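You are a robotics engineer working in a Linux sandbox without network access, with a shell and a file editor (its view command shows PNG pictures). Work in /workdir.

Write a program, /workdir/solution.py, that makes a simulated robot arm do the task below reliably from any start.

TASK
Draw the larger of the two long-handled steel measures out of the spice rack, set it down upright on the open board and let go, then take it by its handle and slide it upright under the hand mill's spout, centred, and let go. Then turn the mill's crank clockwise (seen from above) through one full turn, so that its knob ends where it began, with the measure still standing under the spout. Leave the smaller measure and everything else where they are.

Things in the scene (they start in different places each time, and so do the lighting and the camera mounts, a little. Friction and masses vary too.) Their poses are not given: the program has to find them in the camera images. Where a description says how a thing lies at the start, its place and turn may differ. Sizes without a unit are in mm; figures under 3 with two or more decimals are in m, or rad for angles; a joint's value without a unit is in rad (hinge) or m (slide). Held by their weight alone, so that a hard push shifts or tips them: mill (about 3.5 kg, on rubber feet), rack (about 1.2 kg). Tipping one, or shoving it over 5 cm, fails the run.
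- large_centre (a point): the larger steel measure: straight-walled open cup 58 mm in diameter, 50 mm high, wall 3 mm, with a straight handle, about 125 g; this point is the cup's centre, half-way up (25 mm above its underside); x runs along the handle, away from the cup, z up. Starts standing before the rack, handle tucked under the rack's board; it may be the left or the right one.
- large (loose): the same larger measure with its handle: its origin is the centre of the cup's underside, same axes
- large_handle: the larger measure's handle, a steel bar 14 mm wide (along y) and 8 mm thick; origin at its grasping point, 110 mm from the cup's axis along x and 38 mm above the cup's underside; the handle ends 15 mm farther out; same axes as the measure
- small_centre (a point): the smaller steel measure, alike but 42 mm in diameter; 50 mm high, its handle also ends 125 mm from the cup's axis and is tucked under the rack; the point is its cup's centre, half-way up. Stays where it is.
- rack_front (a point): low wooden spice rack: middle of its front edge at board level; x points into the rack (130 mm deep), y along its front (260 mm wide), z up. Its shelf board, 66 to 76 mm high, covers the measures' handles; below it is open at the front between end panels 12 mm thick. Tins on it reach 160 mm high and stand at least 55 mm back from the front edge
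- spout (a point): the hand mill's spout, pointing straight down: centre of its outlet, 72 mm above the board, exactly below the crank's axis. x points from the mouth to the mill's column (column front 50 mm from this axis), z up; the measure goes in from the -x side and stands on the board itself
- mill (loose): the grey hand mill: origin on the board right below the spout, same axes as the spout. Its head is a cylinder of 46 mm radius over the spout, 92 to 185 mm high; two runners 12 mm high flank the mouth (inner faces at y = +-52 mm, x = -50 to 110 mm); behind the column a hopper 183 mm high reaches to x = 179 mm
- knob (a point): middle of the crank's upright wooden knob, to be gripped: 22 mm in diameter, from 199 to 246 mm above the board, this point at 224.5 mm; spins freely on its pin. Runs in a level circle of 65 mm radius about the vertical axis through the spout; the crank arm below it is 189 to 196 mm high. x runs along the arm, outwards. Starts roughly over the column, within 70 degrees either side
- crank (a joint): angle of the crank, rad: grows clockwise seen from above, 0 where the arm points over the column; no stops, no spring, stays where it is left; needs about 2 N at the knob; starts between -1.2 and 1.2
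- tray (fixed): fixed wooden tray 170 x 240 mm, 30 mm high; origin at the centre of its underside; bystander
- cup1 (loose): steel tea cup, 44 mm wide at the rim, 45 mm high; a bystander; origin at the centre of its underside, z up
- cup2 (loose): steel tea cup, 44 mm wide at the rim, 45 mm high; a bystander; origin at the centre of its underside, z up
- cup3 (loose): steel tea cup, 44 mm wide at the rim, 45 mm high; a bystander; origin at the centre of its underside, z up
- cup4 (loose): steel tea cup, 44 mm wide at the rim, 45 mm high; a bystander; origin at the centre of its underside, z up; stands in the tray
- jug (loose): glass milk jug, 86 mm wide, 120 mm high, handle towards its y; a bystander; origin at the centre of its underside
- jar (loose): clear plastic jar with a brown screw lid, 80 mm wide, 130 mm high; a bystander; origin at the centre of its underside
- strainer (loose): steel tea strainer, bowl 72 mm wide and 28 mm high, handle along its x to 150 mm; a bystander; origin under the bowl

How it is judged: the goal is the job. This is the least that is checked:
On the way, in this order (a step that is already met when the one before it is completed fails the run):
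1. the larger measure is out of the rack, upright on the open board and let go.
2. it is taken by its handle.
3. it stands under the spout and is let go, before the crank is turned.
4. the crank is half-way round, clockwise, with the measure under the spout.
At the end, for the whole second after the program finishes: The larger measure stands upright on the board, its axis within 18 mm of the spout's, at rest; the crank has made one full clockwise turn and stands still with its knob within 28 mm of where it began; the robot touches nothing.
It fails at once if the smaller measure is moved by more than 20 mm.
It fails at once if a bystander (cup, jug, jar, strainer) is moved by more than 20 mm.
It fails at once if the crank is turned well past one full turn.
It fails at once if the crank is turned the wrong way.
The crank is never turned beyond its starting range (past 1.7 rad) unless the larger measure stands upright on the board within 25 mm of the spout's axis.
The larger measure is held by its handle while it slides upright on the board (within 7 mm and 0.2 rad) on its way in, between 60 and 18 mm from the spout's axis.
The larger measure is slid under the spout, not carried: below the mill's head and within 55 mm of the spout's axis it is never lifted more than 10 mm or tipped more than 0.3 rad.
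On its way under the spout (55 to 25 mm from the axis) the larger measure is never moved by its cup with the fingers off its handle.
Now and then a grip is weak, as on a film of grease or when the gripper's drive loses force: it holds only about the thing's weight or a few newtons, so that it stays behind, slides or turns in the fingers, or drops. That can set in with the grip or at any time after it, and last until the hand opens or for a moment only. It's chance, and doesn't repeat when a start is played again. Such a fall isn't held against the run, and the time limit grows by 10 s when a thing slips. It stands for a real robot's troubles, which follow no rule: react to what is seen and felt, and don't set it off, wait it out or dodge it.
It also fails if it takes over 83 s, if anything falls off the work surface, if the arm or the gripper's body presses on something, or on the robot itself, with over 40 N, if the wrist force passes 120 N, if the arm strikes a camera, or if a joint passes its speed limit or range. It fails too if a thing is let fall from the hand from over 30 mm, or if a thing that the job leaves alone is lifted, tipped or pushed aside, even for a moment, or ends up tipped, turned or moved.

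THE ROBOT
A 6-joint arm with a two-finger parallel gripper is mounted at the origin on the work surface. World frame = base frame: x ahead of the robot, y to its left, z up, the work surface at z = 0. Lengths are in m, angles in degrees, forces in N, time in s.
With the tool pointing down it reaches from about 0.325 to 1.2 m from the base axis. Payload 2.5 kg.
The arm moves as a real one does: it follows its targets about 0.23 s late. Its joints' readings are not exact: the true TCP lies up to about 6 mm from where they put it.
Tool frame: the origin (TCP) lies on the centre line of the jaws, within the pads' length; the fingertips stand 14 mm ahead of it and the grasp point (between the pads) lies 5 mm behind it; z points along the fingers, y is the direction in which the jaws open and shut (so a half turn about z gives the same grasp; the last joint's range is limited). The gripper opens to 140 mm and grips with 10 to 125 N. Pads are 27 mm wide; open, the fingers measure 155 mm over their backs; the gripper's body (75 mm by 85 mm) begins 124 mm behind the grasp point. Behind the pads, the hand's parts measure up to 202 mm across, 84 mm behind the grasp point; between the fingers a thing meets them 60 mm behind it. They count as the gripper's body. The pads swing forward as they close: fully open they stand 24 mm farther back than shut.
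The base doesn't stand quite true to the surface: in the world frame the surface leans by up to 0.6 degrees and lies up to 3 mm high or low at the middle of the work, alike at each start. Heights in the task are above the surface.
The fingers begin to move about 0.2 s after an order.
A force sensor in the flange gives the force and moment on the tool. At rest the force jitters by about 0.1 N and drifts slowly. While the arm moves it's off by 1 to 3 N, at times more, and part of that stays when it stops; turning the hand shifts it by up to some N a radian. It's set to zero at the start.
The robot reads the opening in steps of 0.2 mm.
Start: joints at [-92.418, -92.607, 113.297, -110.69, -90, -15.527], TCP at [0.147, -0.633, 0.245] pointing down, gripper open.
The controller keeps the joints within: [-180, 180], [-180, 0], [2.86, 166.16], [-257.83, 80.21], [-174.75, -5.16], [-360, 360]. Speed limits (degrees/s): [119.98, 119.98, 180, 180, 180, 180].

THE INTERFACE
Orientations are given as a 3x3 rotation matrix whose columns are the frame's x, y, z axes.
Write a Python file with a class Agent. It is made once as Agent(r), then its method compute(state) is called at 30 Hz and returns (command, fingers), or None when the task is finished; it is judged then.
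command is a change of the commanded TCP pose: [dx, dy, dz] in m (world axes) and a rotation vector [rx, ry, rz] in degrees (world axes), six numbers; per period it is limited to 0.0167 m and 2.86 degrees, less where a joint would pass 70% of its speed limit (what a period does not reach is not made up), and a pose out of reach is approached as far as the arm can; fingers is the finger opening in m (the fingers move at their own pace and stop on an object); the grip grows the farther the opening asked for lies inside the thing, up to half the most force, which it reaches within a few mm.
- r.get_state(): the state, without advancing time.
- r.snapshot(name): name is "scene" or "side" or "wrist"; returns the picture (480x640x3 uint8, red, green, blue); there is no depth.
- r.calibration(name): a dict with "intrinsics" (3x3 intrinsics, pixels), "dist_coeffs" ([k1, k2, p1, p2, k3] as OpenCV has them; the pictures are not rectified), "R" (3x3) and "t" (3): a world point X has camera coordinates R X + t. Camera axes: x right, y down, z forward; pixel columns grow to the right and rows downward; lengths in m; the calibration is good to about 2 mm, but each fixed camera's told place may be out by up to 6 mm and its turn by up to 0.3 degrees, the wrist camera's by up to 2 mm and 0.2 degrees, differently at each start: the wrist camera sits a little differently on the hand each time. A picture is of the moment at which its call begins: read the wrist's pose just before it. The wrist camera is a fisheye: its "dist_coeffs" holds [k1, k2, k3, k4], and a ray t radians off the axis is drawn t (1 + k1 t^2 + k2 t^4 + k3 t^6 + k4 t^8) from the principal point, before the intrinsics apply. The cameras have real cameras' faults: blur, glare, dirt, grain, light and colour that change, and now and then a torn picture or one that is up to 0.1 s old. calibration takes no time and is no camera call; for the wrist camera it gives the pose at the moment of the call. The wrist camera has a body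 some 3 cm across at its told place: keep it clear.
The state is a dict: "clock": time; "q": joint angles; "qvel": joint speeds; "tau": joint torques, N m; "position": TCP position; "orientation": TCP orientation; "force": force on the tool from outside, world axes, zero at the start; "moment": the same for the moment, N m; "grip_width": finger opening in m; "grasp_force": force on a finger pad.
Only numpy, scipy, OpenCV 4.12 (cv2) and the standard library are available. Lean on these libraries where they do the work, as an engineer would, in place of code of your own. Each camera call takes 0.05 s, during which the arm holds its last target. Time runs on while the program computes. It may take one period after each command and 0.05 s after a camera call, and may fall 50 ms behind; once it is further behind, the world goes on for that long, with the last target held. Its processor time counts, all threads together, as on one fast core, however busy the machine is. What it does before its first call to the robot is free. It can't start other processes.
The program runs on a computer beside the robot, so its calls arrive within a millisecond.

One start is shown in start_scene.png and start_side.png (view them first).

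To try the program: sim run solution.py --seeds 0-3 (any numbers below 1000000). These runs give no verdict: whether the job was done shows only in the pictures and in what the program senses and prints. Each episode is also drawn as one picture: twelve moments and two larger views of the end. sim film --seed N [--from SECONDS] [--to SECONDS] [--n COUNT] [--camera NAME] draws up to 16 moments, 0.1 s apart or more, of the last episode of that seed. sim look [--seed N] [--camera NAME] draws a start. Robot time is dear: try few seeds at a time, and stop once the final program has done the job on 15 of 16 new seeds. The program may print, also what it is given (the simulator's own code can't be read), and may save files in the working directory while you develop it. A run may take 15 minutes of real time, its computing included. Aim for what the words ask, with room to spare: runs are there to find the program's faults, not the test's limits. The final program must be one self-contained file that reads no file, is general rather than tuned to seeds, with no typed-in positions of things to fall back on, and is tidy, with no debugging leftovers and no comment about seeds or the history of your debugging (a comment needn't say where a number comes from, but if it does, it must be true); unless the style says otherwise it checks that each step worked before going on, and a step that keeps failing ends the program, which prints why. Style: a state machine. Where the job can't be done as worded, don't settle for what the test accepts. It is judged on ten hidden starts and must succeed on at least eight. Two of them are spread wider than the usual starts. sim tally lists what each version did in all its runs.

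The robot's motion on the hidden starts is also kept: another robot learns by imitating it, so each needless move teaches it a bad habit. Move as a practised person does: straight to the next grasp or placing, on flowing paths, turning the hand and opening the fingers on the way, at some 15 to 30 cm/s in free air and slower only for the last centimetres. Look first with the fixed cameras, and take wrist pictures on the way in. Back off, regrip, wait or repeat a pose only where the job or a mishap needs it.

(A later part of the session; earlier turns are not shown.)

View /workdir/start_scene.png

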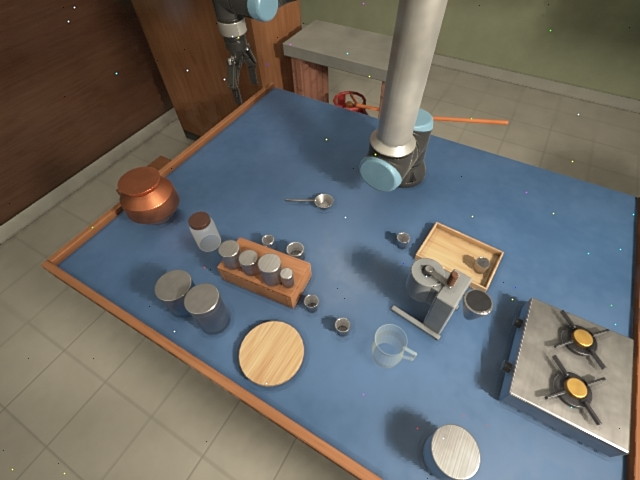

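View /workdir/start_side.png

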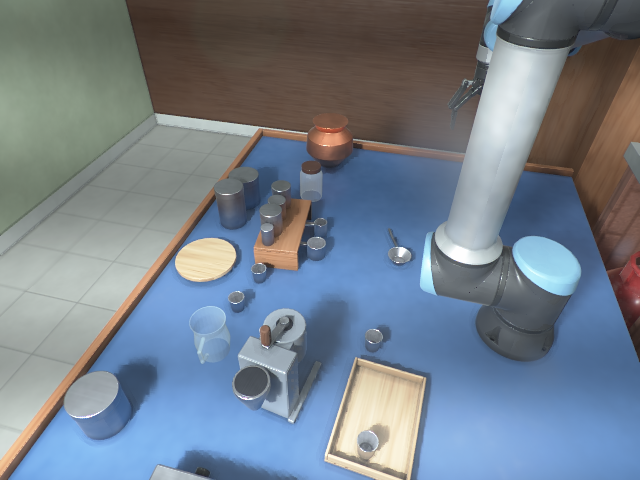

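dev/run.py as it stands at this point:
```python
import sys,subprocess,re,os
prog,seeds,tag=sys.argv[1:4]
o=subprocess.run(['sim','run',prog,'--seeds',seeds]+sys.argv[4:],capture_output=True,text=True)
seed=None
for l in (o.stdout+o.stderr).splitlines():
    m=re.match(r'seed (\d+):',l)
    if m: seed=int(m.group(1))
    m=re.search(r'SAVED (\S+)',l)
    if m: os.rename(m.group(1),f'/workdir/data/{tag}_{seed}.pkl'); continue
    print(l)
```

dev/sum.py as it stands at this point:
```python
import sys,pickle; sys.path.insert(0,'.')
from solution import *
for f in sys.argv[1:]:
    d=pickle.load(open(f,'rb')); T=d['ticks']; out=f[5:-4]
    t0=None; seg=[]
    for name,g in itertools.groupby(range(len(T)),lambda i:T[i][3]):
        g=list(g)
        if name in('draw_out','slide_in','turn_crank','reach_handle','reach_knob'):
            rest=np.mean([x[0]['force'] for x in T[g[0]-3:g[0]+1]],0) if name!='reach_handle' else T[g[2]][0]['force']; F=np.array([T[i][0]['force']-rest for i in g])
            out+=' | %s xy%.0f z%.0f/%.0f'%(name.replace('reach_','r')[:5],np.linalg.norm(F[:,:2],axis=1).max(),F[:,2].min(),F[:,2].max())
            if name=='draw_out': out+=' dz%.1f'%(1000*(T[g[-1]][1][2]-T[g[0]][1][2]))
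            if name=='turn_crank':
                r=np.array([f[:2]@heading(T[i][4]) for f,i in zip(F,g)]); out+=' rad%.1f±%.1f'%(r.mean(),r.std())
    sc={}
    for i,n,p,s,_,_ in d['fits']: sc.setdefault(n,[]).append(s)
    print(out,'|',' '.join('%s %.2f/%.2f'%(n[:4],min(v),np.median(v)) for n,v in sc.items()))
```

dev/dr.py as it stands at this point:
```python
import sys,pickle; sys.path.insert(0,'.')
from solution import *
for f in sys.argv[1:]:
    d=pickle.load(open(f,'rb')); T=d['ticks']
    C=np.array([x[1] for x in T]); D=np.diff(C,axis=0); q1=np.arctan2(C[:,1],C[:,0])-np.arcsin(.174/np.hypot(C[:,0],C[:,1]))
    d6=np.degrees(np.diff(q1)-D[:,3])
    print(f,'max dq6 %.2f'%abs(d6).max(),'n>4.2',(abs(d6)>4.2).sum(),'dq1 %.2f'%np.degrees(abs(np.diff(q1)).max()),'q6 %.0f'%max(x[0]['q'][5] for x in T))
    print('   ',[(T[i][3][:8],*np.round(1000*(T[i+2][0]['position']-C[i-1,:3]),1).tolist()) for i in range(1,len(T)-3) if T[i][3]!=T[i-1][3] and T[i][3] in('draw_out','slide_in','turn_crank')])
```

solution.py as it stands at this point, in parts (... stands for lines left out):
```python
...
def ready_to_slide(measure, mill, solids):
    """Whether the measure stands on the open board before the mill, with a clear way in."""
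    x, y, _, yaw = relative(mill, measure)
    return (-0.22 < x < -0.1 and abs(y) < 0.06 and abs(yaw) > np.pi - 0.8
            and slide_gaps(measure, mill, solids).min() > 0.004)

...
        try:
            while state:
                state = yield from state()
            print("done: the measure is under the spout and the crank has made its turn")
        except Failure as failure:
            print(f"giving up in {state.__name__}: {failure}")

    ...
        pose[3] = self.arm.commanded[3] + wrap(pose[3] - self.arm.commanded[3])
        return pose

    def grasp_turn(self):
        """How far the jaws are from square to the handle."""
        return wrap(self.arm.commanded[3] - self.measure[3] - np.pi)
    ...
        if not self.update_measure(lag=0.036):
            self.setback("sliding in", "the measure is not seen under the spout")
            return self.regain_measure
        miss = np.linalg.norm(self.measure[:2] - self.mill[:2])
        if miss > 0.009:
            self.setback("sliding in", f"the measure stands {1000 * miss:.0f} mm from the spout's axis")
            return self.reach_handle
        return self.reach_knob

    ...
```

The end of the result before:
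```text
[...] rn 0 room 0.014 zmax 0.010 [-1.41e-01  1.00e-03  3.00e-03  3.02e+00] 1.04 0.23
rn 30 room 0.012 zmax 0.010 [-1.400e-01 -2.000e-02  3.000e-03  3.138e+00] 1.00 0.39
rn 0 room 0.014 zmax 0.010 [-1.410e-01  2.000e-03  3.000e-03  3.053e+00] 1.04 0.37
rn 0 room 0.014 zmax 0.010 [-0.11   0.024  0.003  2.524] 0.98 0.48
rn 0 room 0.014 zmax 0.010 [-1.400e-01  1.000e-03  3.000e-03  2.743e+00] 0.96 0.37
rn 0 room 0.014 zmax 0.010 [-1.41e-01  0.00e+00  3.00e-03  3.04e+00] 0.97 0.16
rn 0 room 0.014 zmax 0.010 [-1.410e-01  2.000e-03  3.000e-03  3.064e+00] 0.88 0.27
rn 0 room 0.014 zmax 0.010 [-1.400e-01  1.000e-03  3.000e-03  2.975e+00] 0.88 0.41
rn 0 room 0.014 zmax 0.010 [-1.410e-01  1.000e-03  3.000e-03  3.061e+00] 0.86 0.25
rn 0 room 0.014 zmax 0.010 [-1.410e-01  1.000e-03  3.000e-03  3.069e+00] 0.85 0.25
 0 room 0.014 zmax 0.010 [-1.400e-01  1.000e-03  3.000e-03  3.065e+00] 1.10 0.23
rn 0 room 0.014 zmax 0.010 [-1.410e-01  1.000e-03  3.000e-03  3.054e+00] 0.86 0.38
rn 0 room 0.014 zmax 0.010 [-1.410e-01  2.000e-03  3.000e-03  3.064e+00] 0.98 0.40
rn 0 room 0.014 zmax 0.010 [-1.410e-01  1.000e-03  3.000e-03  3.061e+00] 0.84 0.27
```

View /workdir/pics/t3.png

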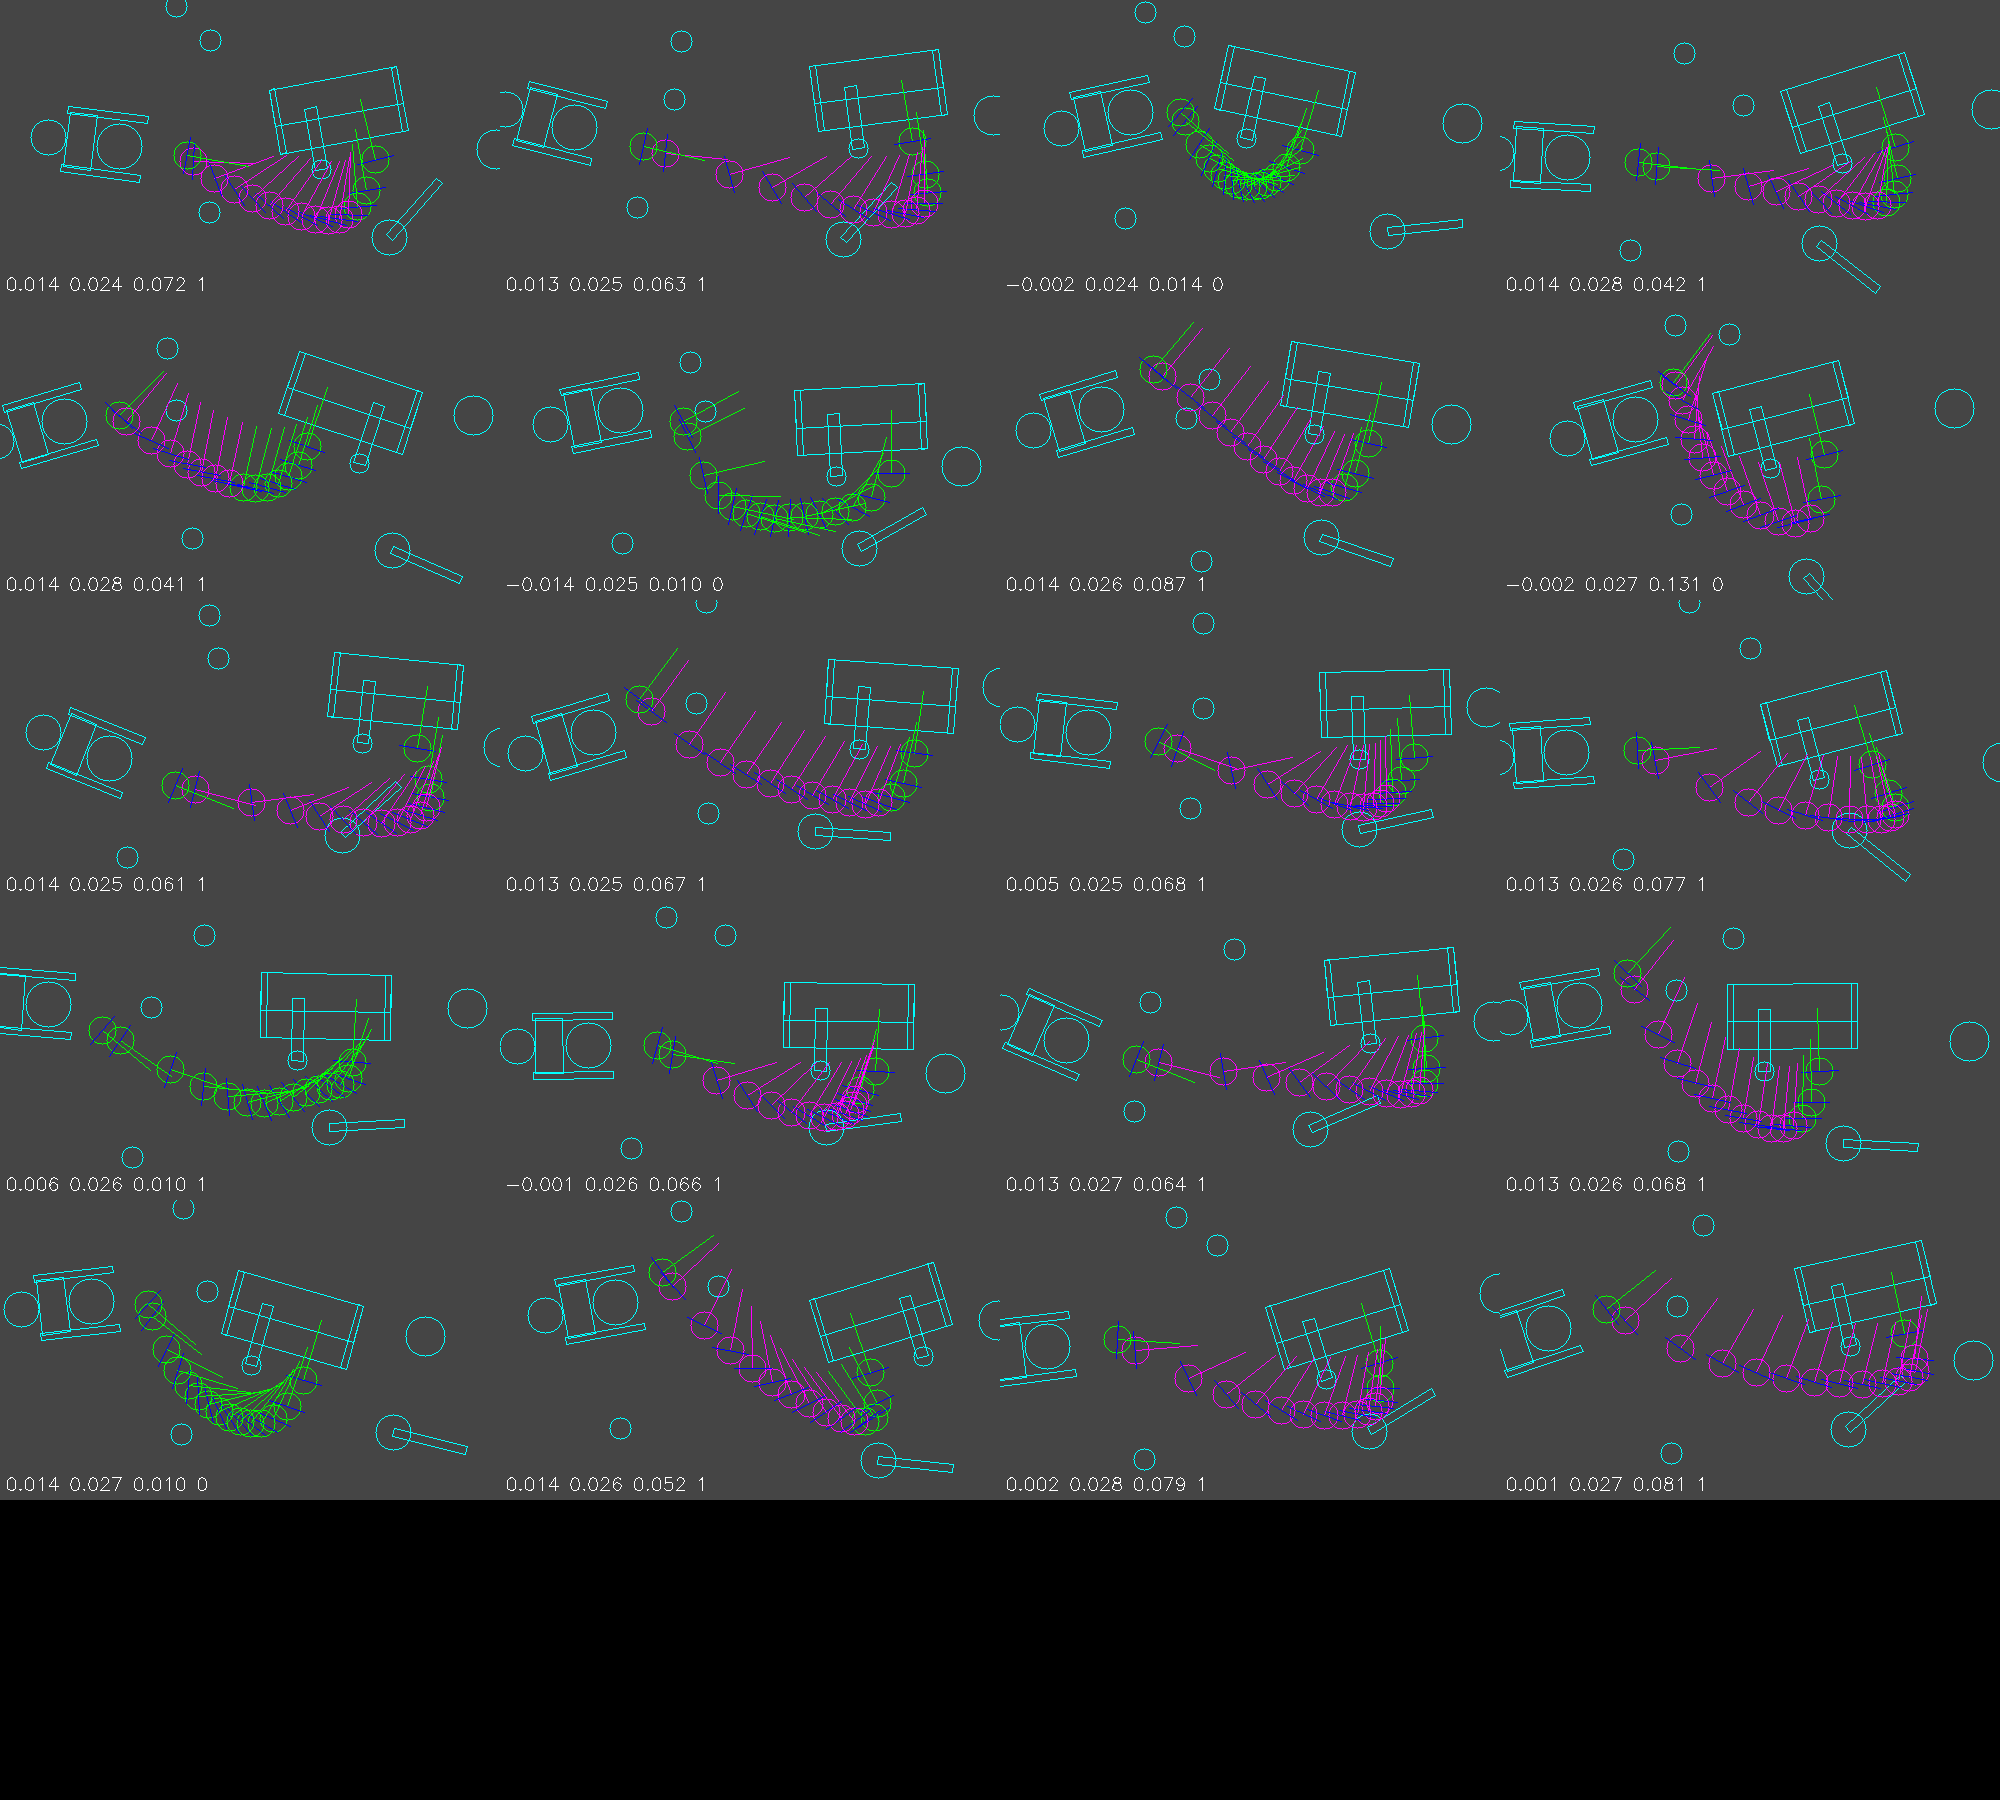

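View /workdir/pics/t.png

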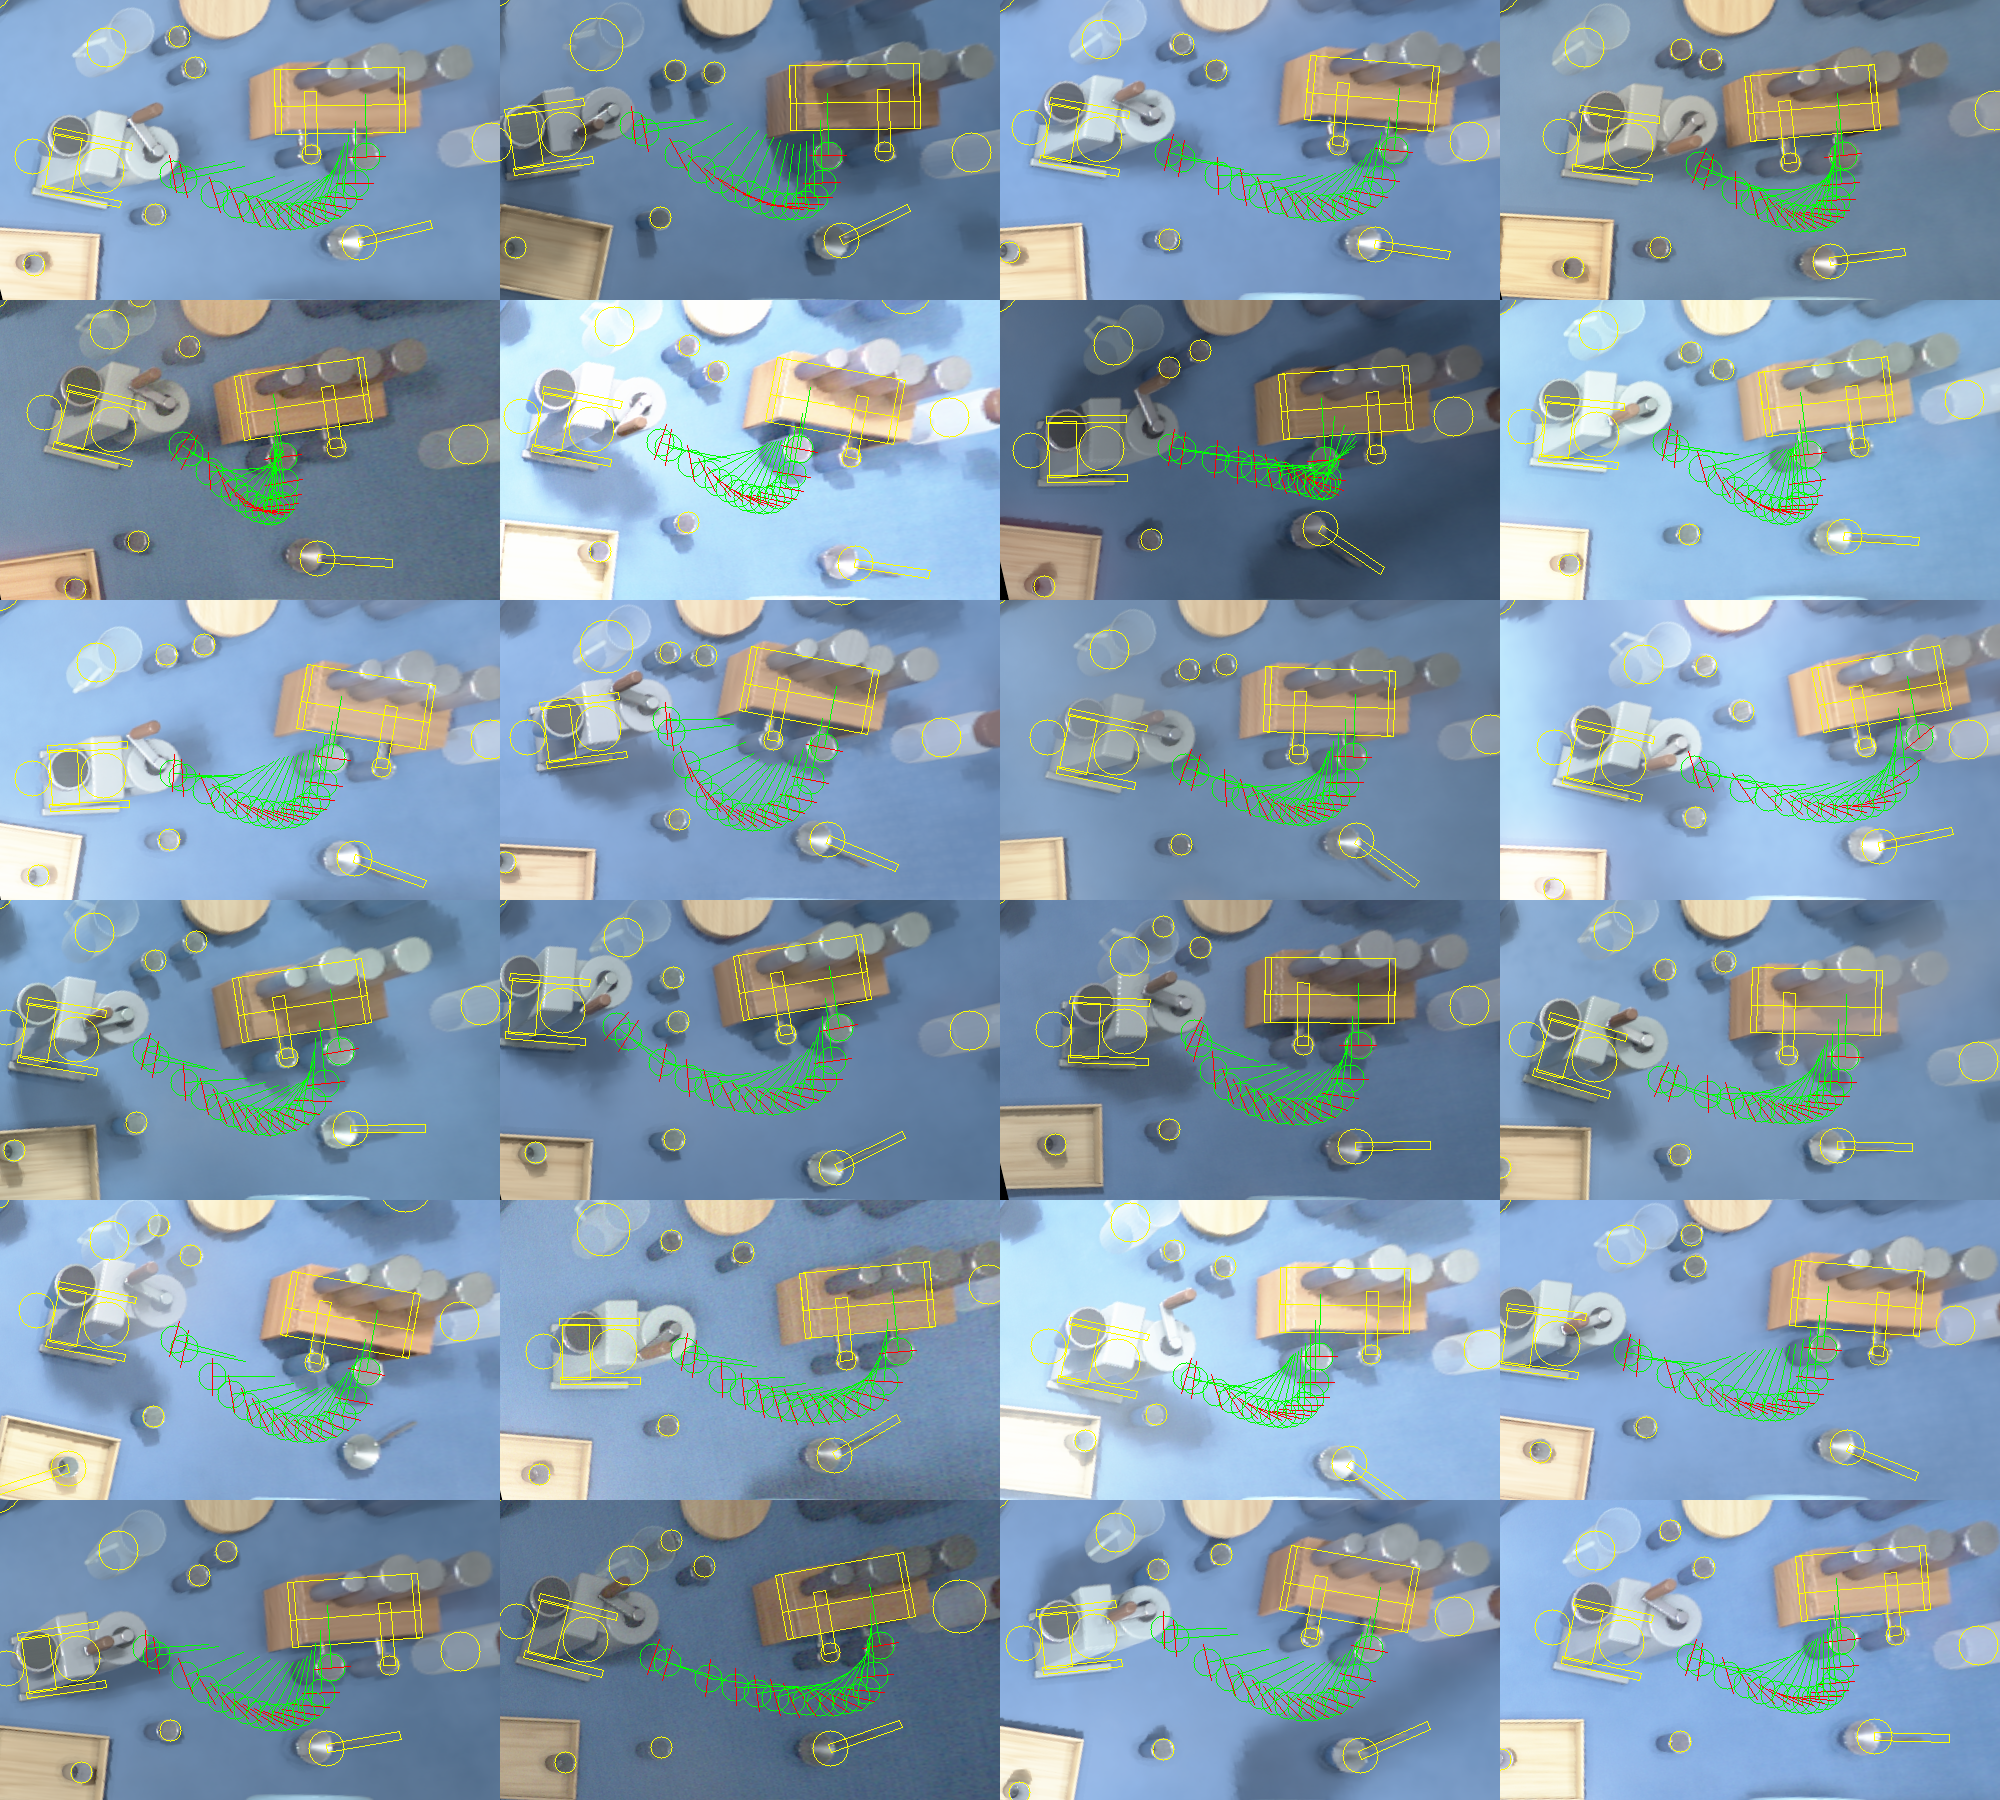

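```bash
cd /workdir; python3 - <<'E'
exec(open('dev/ed.py').read())
rep("-0.22 < x < -0.1 ","-0.22 < x < -0.09 ")
rep("""            print("done: the measure is under the spout and the crank has made its turn")
""","""            print(f"done: the measure stands {1000 * self.miss():.0f} mm from the spout's axis, and the crank "
                  f"has turned {360 + np.degrees(self.crank_goal - self.crank):.0f} degrees")
""")
rep("""    def grasp_turn(self):""","""    def miss(self):
        return np.linalg.norm(self.measure[:2] - self.mill[:2])

    def grasp_turn(self):""")
rep("""        miss = np.linalg.norm(self.measure[:2] - self.mill[:2])
        if miss > 0.009:
            self.setback("sliding in", f"the measure stands {1000 * miss:.0f} mm from the spout's axis")
""","""        if self.miss() > 0.009:
            self.setback("sliding in", f"the measure stands {1000 * self.miss():.0f} mm from the spout's axis")
""")
done()
E
python3 dev/mk.py; python3 dev/run.py dev/dbg.py 100-103 r4; python3 dev/sum.py data/r4_*; python3 dev/dr.py data/r4_*; sed -n '1,50p;520,1100p' solution.py
```

```text
seed 100: ran (23.57 s, 0.97 s of it while the program computed)
  peaks (forces smoothed over 0.04 s; joint_speed as a share of its limit): {'wrist_N': 14.74, 'joint_speed': 0.4}
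  printed:
    done: the measure stands 6 mm from the spout's axis, and the crank has turned 363 degrees
    reach_cup@0.0 draw_out@4.8 let_go_of_cup@9.4 reach_handle@9.6 slide_in@11.0 let_go_of_handle@13.1 reach_knob@13.4 turn_crank@16.0 let_go_of_knob@20.7 withdraw@21.1 None@22.0
    miss mm [-0.4 -5.9] turn deg 362.7 side -0.3
seed 101: ran (23.99 s, 1.24 s of it while the program computed)
  peaks (forces smoothed over 0.04 s; joint_speed as a share of its limit): {'wrist_N': 15.55, 'joint_speed': 0.41}
  printed:
    done: the measure stands 2 mm from the spout's axis, and the crank has turned 360 degrees
    reach_cup@0.0 draw_out@5.0 let_go_of_cup@9.7 reach_handle@9.9 slide_in@11.3 let_go_of_handle@13.4 reach_knob@13.7 turn_crank@16.3 let_go_of_knob@21.1 withdraw@21.4 None@22.4
    miss mm [ 1. -2.] turn deg 360.2 side -0.6
seed 102: ran (24.22 s, 1.14 s of it while the program computed)
  peaks (forces smoothed over 0.04 s; joint_speed as a share of its limit): {'wrist_N': 14.31, 'joint_speed': 0.39}
  printed:
    done: the measure stands 3 mm from the spout's axis, and the crank has turned 360 degrees
    reach_cup@0.0 draw_out@4.8 let_go_of_cup@9.9 reach_handle@10.1 slide_in@11.5 let_go_of_handle@13.6 reach_knob@14.0 turn_crank@16.6 let_go_of_knob@21.4 withdraw@21.7 None@22.7
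    miss mm [ 0.1 -3.4] turn deg 360.3 side 0.1
seed 103: ran (23.59 s, 1.24 s of it while the program computed)
  peaks (forces smoothed over 0.04 s; joint_speed as a share of its limit): {'wrist_N': 16.71, 'joint_speed': 0.39}
  printed:
    done: the measure stands 1 mm from the spout's axis, and the crank has turned 359 degrees
    reach_cup@0.0 draw_out@5.0 let_go_of_cup@9.3 reach_handle@9.5 slide_in@10.9 let_go_of_handle@13.0 reach_knob@13.4 turn_crank@16.0 let_go_of_knob@20.7 withdraw@21.1 None@22.0
    miss mm [-0.7  0.5] turn deg 359.1 side -1.0
seed 100 drawn, picture: /workdir/pics/film_49_100.png
seed 101 drawn, picture: /workdir/pics/film_49_101.png
seed 102 drawn, picture: /workdir/pics/film_49_102.png
seed 103 drawn, picture: /workdir/pics/film_49_103.png
4 run
r4_100 | draw_ xy7 z-3/9 dz1.9 | rhand xy2 z-1/1 | slide xy3 z-1/2 | rknob xy3 z-3/3 | turn_ xy9 z-4/6 rad-0.4±4.8 | MEAS 0.57/1.03 MILL 0.43/1.02 CRAN 0.42/0.63 HELD 0.72/0.95
r4_101 | draw_ xy12 z-3/9 dz2.4 | rhand xy2 z-2/1 | slide xy3 z-0/2 | rknob xy2 z-2/2 | turn_ xy5 z-3/2 rad0.3±1.6 | MEAS 0.55/0.98 MILL 0.67/0.93 CRAN 0.55/0.63 HELD 0.77/0.92
r4_102 | draw_ xy5 z-3/14 dz0.2 | rhand xy2 z-0/2 | slide xy3 z-1/2 | rknob xy3 z-3/2 | turn_ xy5 z-4/3 rad0.4±1.3 | MEAS 0.58/1.03 MILL 0.79/0.99 CRAN 0.38/0.79 HELD 0.60/0.78
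r4_103 | draw_ xy6 z-3/10 dz1.3 | rhand xy2 z-2/2 | slide xy3 z-1/2 | rknob xy2 z-3/2 | turn_ xy13 z-5/7 rad1.7±6.3 | MEAS 0.77/1.02 MILL 0.71/0.95 CRAN 0.25/0.65 HELD 0.51/0.81
data/r4_100.pkl max dq6 3.54 n>4.2 0 dq1 1.83 q6 305
    [('draw_out', 0.5, -0.3, 0.5), ('slide_in', -0.0, -0.1, -0.0), ('turn_cra', 0.6, 0.1, 0.3)]
data/r4_101.pkl max dq6 3.90 n>4.2 0 dq1 1.42 q6 301
    [('draw_out', 0.5, -0.4, 0.5), ('slide_in', -0.0, -0.1, -0.0), ('turn_cra', 0.3, 0.2, -0.4)]
data/r4_102.pkl max dq6 3.97 n>4.2 0 dq1 1.71 q6 294
    [('draw_out', 0.5, -0.4, 0.5), ('slide_in', 0.0, -0.2, -0.0), ('turn_cra', 0.4, 0.3, -0.4)]
data/r4_103.pkl max dq6 3.96 n>4.2 0 dq1 1.56 q6 276
    [('draw_out', 0.4, -0.3, 0.4), ('slide_in', 0.1, -0.1, 0.0), ('turn_cra', 0.1, -0.1, 0.1)]
"""Draw the larger measure out of the rack, slide it under the mill's spout, turn the crank once.

Things are found by matching outline models to the edges in the pictures: first in the two fixed
cameras, then more exactly in the wrist camera. The hand always points down, so every pose, of the
hand or of a thing, is (x, y, z, yaw). Agent is a state machine whose states are generators: each
yields one command per period and returns the next state.
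"""
import collections
import itertools

import cv2
import numpy as np
from scipy import ndimage
from scipy.interpolate import BSpline
from scipy.optimize import least_squares

# Sizes of the things (m).
CUP_RADIUS, SMALL_RADIUS, CUP_HEIGHT = 0.029, 0.021, 0.050
HANDLE_WIDTH, HANDLE_GRASP, HANDLE_END = 0.014, 0.110, 0.125
KNOB_WIDTH, CRANK_RADIUS = 0.022, 0.065

# How they are handled (m).
MEASURE_GRASP_HEIGHT, KNOB_GRASP_HEIGHT = 0.031, 0.229
CUP_OPENING, HANDLE_OPENING, KNOB_OPENING = 0.080, 0.046, 0.052
SQUEEZE, KNOB_SQUEEZE = 0.006, 0.002
CARRY_LIFT = 0.010          # low, so that a measure that slips stays upright
HOVER = 0.003               # height from which it is lowered by feel
SET_DOWN_DISTANCE = 0.140   # from the spout's axis
MARGIN = 0.024              # clearance that paths try to keep

# Motion.
PERIOD = 1 / 30
MAX_STEP, MAX_TURN = 0.016, np.radians(2.7)   # per period, so that no command is cut short
MAX_WRIST_TURN = np.radians(4.0)
ARM_LAG = 0.135                               # time constant with which the arm follows (s)
TURN_LEVER = 0.2                              # path length that a radian of yaw counts for
ACCELERATION = 0.55
CREEP_SPEED = 0.010
LOW = 0.1                                     # below this the fingers are among the things
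BUMP_FORCE, CRANK_FORCE = 14.0, 13.0          # most that is borne (N)
CRANK_GIVE = 0.00023                          # m/s per N
BOARD_SLOPE = 0.01                            # the board's measured rise along x, as the base stands
MAX_TRIES = 5
SEEN, FAINT = 0.42, 0.3                       # edge support at which a fit is believed


class Failure(Exception):
    """The job cannot go on."""



# ---------------------------------------------------------------- the robot

class Arm:
    """Moves and senses. The moving methods are generators that yield one command per period."""

    def __init__(self, robot):
        self.robot = robot
        state = robot.get_state()
        axes = state["orientation"]
        self.commanded = np.r_[state["position"], np.arctan2(axes[1, 0], axes[0, 0])]
        self.opening = state["grip_width"]
        self.floor = -np.inf        # the hand is not sent lower than this
        self.forces = collections.deque([state["force"]], maxlen=4)
        self.pad_forces = collections.deque([0.0], maxlen=2)

    def read(self, key):
        return self.robot.get_state()[key]

    def pose(self, state=None):
        """The hand's measured pose; its yaw counts whole turns as the commanded one does."""
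        state = state or self.robot.get_state()
        yaw = np.arctan2(state["orientation"][1, 0], state["orientation"][0, 0])
        return np.r_[state["position"], self.commanded[3] + wrap(yaw - self.commanded[3])]

    def force(self):
        return np.mean(self.forces, axis=0)

    def holds(self, width):
        return abs(self.read("grip_width") - width) < 0.004 and max(self.pad_forces) > 0.1

    def wrist_view(self):
        state, calibration = self.robot.get_state(), self.robot.calibration("wrist")
        return View(self.robot.snapshot("wrist"), calibration, state)

    def fixed_views(self):
        return [View(np.mean([self.robot.snapshot(name) for _ in range(2)], axis=0), self.robot.calibration(name))
                for name in ("scene", "side")]

    def step(self, target):
        change = np.r_[target[:2], max(target[2], self.floor), target[3]] - self.commanded
        shift, turn = np.linalg.norm(change[:3]), abs(change[3])
        base_turn = shift / (0.9 * np.hypot(*self.commanded[:2]))       # the last joint makes up for it
        change /= max(1, shift / MAX_STEP, turn / MAX_TURN, (turn + base_turn) / MAX_WRIST_TURN)
        self.commanded = self.commanded + change
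        yield np.r_[change[:3], 0, 0, np.degrees(change[3])], self.opening
        self.forces.append(self.read("force"))
        self.pad_forces.append(self.read("grasp_force"))

    def hold(self, seconds, target=None):
        target = self.commanded if target is None else target
        until = self.read("clock") + seconds
        while self.read("clock") < until:
            yield from self.step(target)

    def follow(self, path, speed, end_speed=0.06, look=None, feel=None, offset=None, interval=0.2):
        """Move along the path, leading it by the arm's lag.

        look() is called at intervals and feel() every period; either may raise a Mishap, and the
        arm then stops. offset() gives a correction to the path, which is blended in.
        """
        times, poses, velocities = timetable(path, speed, end_speed)
        rest, shift = self.force(), np.zeros(4)
        now = last_look = self.read("clock")
        elapsed, k = 0.0, 0
        try:
            while elapsed < times[-1]:
                if look and now - last_look > interval:
                    last_look = now
                    look()
                passed, now = self.read("clock") - now, self.read("clock")
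                elapsed += np.clip(passed, PERIOD, 0.1)
                k = min(np.searchsorted(times, elapsed), len(times) - 1)
                if offset:
                    shift += 0.3 * (offset() - shift)
                yield from self.step(poses[k] + ARM_LAG * velocities[k] + shift)
                if feel:
                    feel()
                if np.linalg.norm(self.force() - rest) > BUMP_FORCE:
                    raise Bump("the hand met something")
                rest += 0.1 * (self.force() - rest)     # the sensor's zero wanders as the hand turns
        except Mishap as mishap:
            yield from self.hold(0.3, self.pose() if isinstance(mishap, Bump) else poses[k] + shift)
            raise

    def move(self, *points, speed=0.2, **options):
        yield from self.follow(spline([self.commanded, *points]), speed, **options)

    def lift(self, height):
        try:
            yield from self.move(raised(self.commanded, height), end_speed=0.2)
        except Bump as bump:
            raise Failure(f"rising, {bump}")

    def lower_to_contact(self, lowest):
        """Creep down until what the hand holds meets the board."""
        rest = self.force()[2]
        while self.commanded[2] > lowest:
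            yield from self.step(raised(self.commanded, -CREEP_SPEED * PERIOD))
            if self.forces[-1][2] - rest > 2.5:
                touching = np.r_[self.commanded[:2], self.pose()[2], self.commanded[3]]
                yield from self.step(raised(touching, 0.003))     # cancels the descent still under way
                yield from self.step(touching)
                return

    def grip(self, width, squeeze):
        """Close the fingers; True if they stop on a thing of that width."""
        self.opening = width - squeeze
        until = self.read("clock") + 1.0
        before = np.inf
        while self.read("clock") < until:
            yield from self.step(self.commanded)
            if abs(self.read("grip_width") - before) < 0.0003 and self.holds(width):
                return True
            before = self.read("grip_width")
        return False

    def release(self, opening):
        self.opening = opening
        until = self.read("clock") + 2.0
        while self.read("grip_width") < opening - 0.006:
            if self.read("clock") > until:
                raise Failure("the fingers do not open")
            yield from self.step(self.commanded)


class SlipWatch:
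    """Watches a gripped thing, by feel and in wrist pictures, and raises a Mishap if it slips."""

    def __init__(self, arm, width, outline, pose, max_shift, max_turn=0.0, solids=None):
        self.arm, self.width, self.outline, self.solids = arm, width, outline, solids
        self.max_shift, self.max_turn = max_shift, max_turn
        self.start = self.in_hand = relative(arm.pose(), pose)
        self.support = 0.0      # the best with which it has been seen
        self.strikes = 0

    def feel(self):
        if not self.arm.holds(self.width):
            raise Mishap("it slipped from the fingers")

    def look(self):
        view = self.arm.wrist_view()
        hand = self.arm.pose(view.state)
        reach = (1.5 * self.max_shift, 1.5 * self.max_shift, 0, 1.5 * self.max_turn)
        pose, support = fit([view], self.outline, compose(hand, self.in_hand), reach, self.solids)
        if support > SEEN:
            self.in_hand = relative(hand, pose)
        moved = self.in_hand - self.start
        slipped = (support < FAINT * self.support or np.hypot(*moved[:2]) > self.max_shift
                   or abs(wrap(moved[3])) > self.max_turn + 1e-3)
        self.support = max(self.support, min(support, 1.0))
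        self.strikes = self.strikes + 1 if slipped else 0
        if self.strikes == 2:       # one picture alone may be torn
            raise Mishap("it shifted in the fingers")


class Agent:
    def __init__(self, robot):
        self.arm = Arm(robot)
        self.mill = self.rack = self.measure = None
        self.solids = None          # all that must not be touched, but for the mill
        self.grasp = None           # the hand's pose on the cup, in the measure's frame
        self.crank = None           # world yaw of the crank's arm, counting whole turns
        self.crank_goal = None
        self.sideways_error = 0.0   # of the wrist camera, along the jaws
        self.set_down = False
        self.setbacks = collections.Counter()
        self.machine = self.run()

    def compute(self, state):
        return next(self.machine, None)

    def run(self):
        state = self.survey
        try:
            while state:
                state = yield from state()
            print(f"done: the measure stands {1000 * self.miss():.0f} mm from the spout's axis, and the crank "
                  f"has turned {360 + np.degrees(self.crank_goal - self.crank):.0f} degrees")
        except Failure as failure:
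            print(f"giving up in {state.__name__}: {failure}")

    def setback(self, step, reason):
        """Count a failed attempt at a step; too many end the program."""
        self.setbacks[step] += 1
        print(f"{self.arm.read('clock'):.1f} s, {step}: {reason}")
        if self.setbacks[step] >= MAX_TRIES:
            raise Failure(f"{step} failed {MAX_TRIES} times; the last time, {reason}")

    # ------------------------------------------------------------ looking and aiming

    def all_solids(self):
        return np.vstack([self.solids, placed(MILL_SOLIDS, self.mill)])

    def occluders(self):
        return np.vstack([placed(RACK_SOLIDS, self.rack), placed(MILL_SOLIDS, self.mill)])

    def known_solids(self):
        return np.vstack([self.all_solids(), placed([drum(CUP_RADIUS, 0, CUP_HEIGHT)], self.measure)])

    def see_measure(self, view, reach=0.0, lag=0.0):
        """The measure's pose near where it is thought to be, or None.

        A reach widens the search all round, a lag only backwards along the handle.
        """
        starts = compose(self.measure, np.outer(np.arange(0, lag + 1e-6, 0.012), [1, 0, 0, 0]))
< truncated lines 298-355 >
...ar the jaws are from square to the handle."""
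        return wrap(self.arm.commanded[3] - self.measure[3] - np.pi)

    def plan_route(self):
        """The hand's path for carrying the measure, from the cup grasp where it is now."""
        hand = self.arm.commanded
        path, room = plan_carry(hand - self.grasp, self.grasp, self.rack, self.mill, self.solids)
        if room < 0:
            raise Failure("there is no clear way from the rack to the mill")
        return path - path[0] + hand

    def knob_grasp(self):
        knob = self.mill[:2] + CRANK_RADIUS * heading(self.crank)
        pose = np.r_[knob, self.mill[2] + KNOB_GRASP_HEIGHT, self.arm.commanded[3]]
        return compose(pose, [0, -self.sideways_error, 0, 0])

    # ------------------------------------------------------------ states

    def survey(self):
        """Find everything with the fixed cameras."""
        views = self.arm.fixed_views()
        (self.mill, mill_support), (found, rack_support) = find_mill(views), find_rack(views)
        if min(mill_support, rack_support) < SEEN:
            self.setback("the survey", "the mill or the rack with its measures is not seen")
            yield from self.arm.hold(0.2)
            return self.survey
        self.rack, self.measure, small = found
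        self.crank = sweep(views, CRANK, self.mill, 1.2, 0.003)[0][3]
        self.solids = np.vstack([placed(RACK_SOLIDS, self.rack), placed(SMALL_SOLIDS, small)])
        self.solids = np.vstack([self.solids, find_bystanders(views, self.known_solids())])
        return self.reach_cup

    def reach_cup(self):
        """Bring the open fingers down round the cup, correcting the aim with wrist pictures."""
        arm, expected, sightings = self.arm, self.measure, []
        first_visit = self.grasp is None
        start = arm.commanded
        if start[2] < LOW:      # the cup is still between the fingers: keep the hand's turn
            self.grasp = cup_grasp(np.clip(self.grasp_turn(), -0.3, 0.8))
        else:
            self.grasp = choose_cup_grasp(expected, self.all_solids())
        goal = self.hand_at(self.grasp)
        arm.opening = CUP_OPENING

        def look():
            hand = arm.pose()
            if np.linalg.norm(hand[:2] - goal[:2]) > 0.05 or hand[2] < goal[2] + 0.035:
                return
            pose = self.see_measure(arm.wrist_view())
            if pose is not None:
                sightings.append(pose)
                self.measure = np.median(sightings[-3:], axis=0)
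            elif not sightings and hand[2] < goal[2] + 0.09:
                raise Mishap("the cup is not where it was seen")

        try:
            if start[2] < LOW:
                yield from arm.move(goal, speed=0.1)
            else:
                over = np.r_[goal[:2], min(start[2], 0.21), goal[3]]
                halfway = np.r_[(start[:3] + over[:3]) / 2, start[3] + 0.7 * (goal[3] - start[3])]
                yield from arm.move(halfway, over, (over + goal) / 2, goal, speed=0.27, look=look, interval=0.1,
                                    offset=lambda: self.measure - expected)
        except Mishap as mishap:
            self.setback("drawing out", mishap)
            return self.search_measure
        if first_visit:     # the fixed cameras' error is much the same for all things
            error = (self.measure - expected) * [1, 1, 0, 0]
            self.solids[:, :2] += error[:2]
            self.rack, self.mill = self.rack + error, self.mill + error
        return self.draw_out

    def draw_out(self):
        """Grip the cup, draw the measure out, swing it before the mill and set it down."""
        arm = self.arm
        arm.opening = 2 * CUP_RADIUS - SQUEEZE
        yield from arm.step(arm.commanded)
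        if not self.setbacks["drawing out"]:    # the strainer lies in the way out: take a closer look
            others = np.vstack([self.occluders(), placed([drum(0.07, 0, 0.01)], self.measure)])
            self.solids = np.vstack([self.solids, find_strainer([arm.wrist_view()], others)])
        route = self.plan_route()
        if not (yield from arm.grip(2 * CUP_RADIUS, SQUEEZE)):
            self.setback("drawing out", "the fingers did not close on the cup")
            return self.regain_measure
        self.update_measure()
        if abs(cup_grasp(self.grasp_turn())[3] - self.grasp[3]) > 0.1:      # the closing jaws turned it
            self.grasp = cup_grasp(self.grasp_turn())
            route = self.plan_route()
        watch = SlipWatch(arm, 2 * CUP_RADIUS, MEASURE, self.measure, 0.006, 0.1, self.occluders())
        self.sideways_error = np.clip(watch.start[1], -0.003, 0.003)      # the jaws have centred the cup
        rest = arm.force()[2]

        def feel():
            watch.feel()
            if arm.force()[2] - rest > 5:       # it has sunk in the fingers and stands on the board
                arm.floor = max(arm.floor, arm.pose()[2] + 0.0005)

        mishap = None
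        try:
            yield from arm.follow(route, 0.22, look=watch.look, feel=feel, interval=0.13)
        except Mishap as caught:
            mishap = caught
        arm.floor = -np.inf
        if arm.holds(2 * CUP_RADIUS):
            yield from arm.lower_to_contact(route[0, 2] - 0.006)
        self.measure = compose(arm.pose(), watch.in_hand) * [1, 1, 0, 1]
        if mishap:
            self.setback("drawing out", mishap)
            return self.regain_measure
        return self.let_go_of_cup

    def let_go_of_cup(self):
        """Open the fingers, take a close look at the mill, and check how the measure stands."""
        arm = self.arm
        arm.opening = CUP_OPENING
        yield from arm.hold(0.2)
        self.update_mill()
        yield from arm.release(CUP_OPENING)
        if not self.update_measure() or abs(cup_grasp(self.grasp_turn())[3] - self.grasp[3]) > 0.25:
            self.setback("drawing out", "the measure does not stand as it was put down")
            return self.regain_measure
        if not ready_to_slide(self.measure, self.mill, self.solids):
            self.setback("drawing out", "the measure has no clear way to the spout")
            return self.reach_cup
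        self.set_down = True
        return self.reach_handle

    def regain_measure(self):
        """After a mishap: let go, and take the measure again at once if it is still between the fingers."""
        arm = self.arm
        yield from arm.release(HANDLE_OPENING if self.set_down else CUP_OPENING)
        yield from arm.hold(0.1)
        seen = self.update_measure(lag=0.06) if self.set_down else self.update_measure(reach=0.03)
        if seen:
            away = relative(arm.commanded, self.hand_at(HANDLE_HOLD if self.set_down else self.grasp))
            if abs(away[0]) < 0.08 and abs(away[1]) < 0.009:
                return self.reach_handle if self.set_down else self.reach_cup
        return self.search_measure

    def search_measure(self):
        """Rise clear and look for the measure all round."""
        arm = self.arm
        if arm.commanded[2] < 0.17:
            yield from arm.lift(0.18 - arm.commanded[2])
        yield from arm.hold(0.15)
        view, fits = arm.wrist_view(), []
        rims = [rim for views in ([view], arm.fixed_views()) for rim, _ in find_rings(views, 0.0275, CUP_HEIGHT, 3)]
        for rim in [*rims, self.measure]:
            if np.linalg.norm(rim[:2] - self.measure[:2]) < 0.2:
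                start, _ = sweep([view], MEASURE, np.r_[rim[:2], self.measure[2:]], np.pi, 0.009, self.occluders())
                fits.append(fit([view], MEASURE, start, (0.004, 0.004, 0, 0.04), self.occluders()))
        pose, support = max(fits, key=lambda found: found[1])
        if support < SEEN:
            self.setback("finding the measure", "it is not seen standing upright")
            return self.search_measure
        self.measure = pose
        return self.reach_handle if self.set_down else self.reach_cup

    def reach_handle(self):
        """Run the open fingers along the measure to its handle, or come down on it from above."""
        arm = self.arm
        goal, start = self.hand_at(HANDLE_HOLD), arm.commanded

        def narrow():
            if np.linalg.norm(arm.pose()[:2] - self.measure[:2]) > CUP_RADIUS:
                arm.opening = HANDLE_OPENING

        via = []
        if start[2] > LOW:
            via = [np.r_[goal[:2], start[2], goal[3]], raised(goal, 0.07)]
        elif abs(goal[3] - start[3]) > 0.15:    # square the jaws before leaving the cup
            via = [np.r_[start[:3], goal[3]]] * 2
        try:
            yield from arm.move(*via, goal, feel=narrow, end_speed=0.1)
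        except Mishap as mishap:
            self.setback("sliding in", mishap)
            return self.search_measure
        return self.slide_in

    def slide_in(self):
        """Grip the handle and slide the measure along the board to the spout."""
        arm = self.arm
        if not ((yield from arm.grip(HANDLE_WIDTH, SQUEEZE)) and self.update_measure()):
            self.setback("sliding in", "the fingers did not close on the handle")
            return self.regain_measure
        watch = SlipWatch(arm, HANDLE_WIDTH, MEASURE, self.measure, 0.006, 0.06, self.occluders())

        def look():     # until the mill's head hides the cup
            if np.linalg.norm(arm.pose()[:2] - self.mill[:2]) > HANDLE_GRASP + 0.035:
                watch.look()

        path, mishap = slide_path(self.measure, self.mill), None
        try:
            yield from arm.follow(path - path[0] + arm.commanded, 0.14, look=look, feel=watch.feel, interval=0.13)
        except Mishap as caught:
            mishap = caught
        self.measure = compose(arm.commanded, watch.in_hand)
        if mishap:
            self.setback("sliding in", mishap)
            return self.regain_measure
        return self.let_go_of_handle

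    def let_go_of_handle(self):
        """Open the fingers and check, by its handle, that the measure stands centred under the spout."""
        arm = self.arm
        arm.opening = KNOB_OPENING
        yield from arm.hold(0.12)
        self.update_mill()
        yield from arm.release(KNOB_OPENING)
        if not self.update_measure(lag=0.036):
            self.setback("sliding in", "the measure is not seen under the spout")
            return self.regain_measure
        if self.miss() > 0.009:
            self.setback("sliding in", f"the measure stands {1000 * self.miss():.0f} mm from the spout's axis")
            return self.reach_handle
        return self.reach_knob

    def reach_knob(self):
        """Rise past the mill's head and come down on the knob, correcting the aim with wrist pictures."""
        arm, mills, angles = self.arm, [], []
        goal, start = self.knob_grasp(), arm.commanded
        top = raised(goal, 0.06)
        side = np.r_[start[:2], top[2], start[3]]

        def look():
            if arm.pose()[2] < 0.07:
                return
            view = arm.wrist_view()
            mill = self.see_mill(view)
            angle = None if mill is None else self.see_crank(view, mill, 0.2 if angles else 1.0)
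            if angle is not None:
                mills.append(mill)
                angles.append(angle)
                self.mill, self.crank = np.median(mills[-5:], axis=0), np.median(angles)

        try:
            if start[2] < LOW:
                yield from arm.move((start + side) / 2, raised(side, -0.02), raised((side + top) / 2, 0.01), top, goal,
                                    speed=0.27, look=look, offset=lambda: self.knob_grasp() - goal)
                if len(angles) < 3:
                    return self.let_go_of_knob
            elif abs(relative(start, goal)[1]) < 0.012:
                yield from arm.move(goal, speed=0.1)
            else:
                yield from arm.move(side, side, top, top, goal)
        except Mishap as mishap:
            self.setback("cranking", mishap)
            yield from arm.lift(0.05)
            return self.let_go_of_knob
        return self.turn_crank

    def turn_crank(self):
        """Grip the knob and lead it round clockwise, giving way to radial and vertical force."""
        arm = self.arm
        if self.crank_goal is None:
            self.crank_goal = self.crank - 2 * np.pi
        rest = arm.force()
        if not (yield from arm.grip(KNOB_WIDTH, KNOB_SQUEEZE)):
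            self.setback("cranking", "the fingers did not close on the knob")
            return self.let_go_of_knob
        knob, _ = fit([arm.wrist_view()], HELD_KNOB, raised(arm.pose(), -KNOB_GRASP_HEIGHT), (0.004, 0.004, 0, 0))
        watch = SlipWatch(arm, KNOB_WIDTH, HELD_KNOB, knob, 0.005)
        start = self.crank
        centre = arm.commanded[:2] - CRANK_RADIUS * heading(start)
        route = np.tile(arm.commanded, (400, 1))
        route[:, :2] = centre + CRANK_RADIUS * heading(np.linspace(start, self.crank_goal, len(route))).T
        route[:, 2] += BOARD_SLOPE * (route[:, 0] - route[0, 0])
        give, rate = np.zeros(4), np.zeros(4)      # of the circle: its centre's x, y and z, and its radius

        def feel():
            dx, dy = arm.pose()[:2] - centre - give[:2]
            self.crank += wrap(np.arctan2(dy, dx) - self.crank)
            push, outward = arm.forces[-1] - rest, heading(self.crank)
            radial = push[:2] @ outward
            rate[:] = CRANK_GIVE * np.r_[radial * outward, 0.7 * push[2], radial]
            give[:] += rate * PERIOD
            watch.feel()
            if start - self.crank > 0.4 and np.linalg.norm((arm.force() - rest)[:2]) > CRANK_FORCE:
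                arm.opening = KNOB_OPENING
                raise Bump("the crank binds")

        def offset():
            ahead, outward = give + ARM_LAG * rate, (arm.commanded[:2] - centre) / CRANK_RADIUS
            return np.r_[ahead[:2] + ahead[3] * outward, ahead[2], 0]

        try:
            yield from arm.follow(route, 0.11, look=watch.look, feel=feel, offset=offset)
        except Mishap as mishap:
            self.setback("cranking", mishap)
        return self.let_go_of_knob

    def let_go_of_knob(self):
        """With the fingers open, see where the crank stands."""
        arm = self.arm
        yield from arm.release(KNOB_OPENING)
        if not self.update_crank():
            self.setback("finding the crank", "it is not seen")
            if arm.commanded[2] < KNOB_GRASP_HEIGHT + 0.04:
                yield from arm.lift(0.06)
            return self.let_go_of_knob
        if self.crank_goal is None:
            return self.reach_knob
        left = self.crank - self.crank_goal
        if left < -0.3:
            raise Failure(f"the crank went {np.degrees(-left):.0f} degrees past the full turn")
        if left > 0.1:
            self.setback("finishing the turn", f"{np.degrees(left):.0f} degrees are left")
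            return self.reach_knob
        return self.withdraw

    def withdraw(self):
        yield from self.arm.lift(0.05)
```

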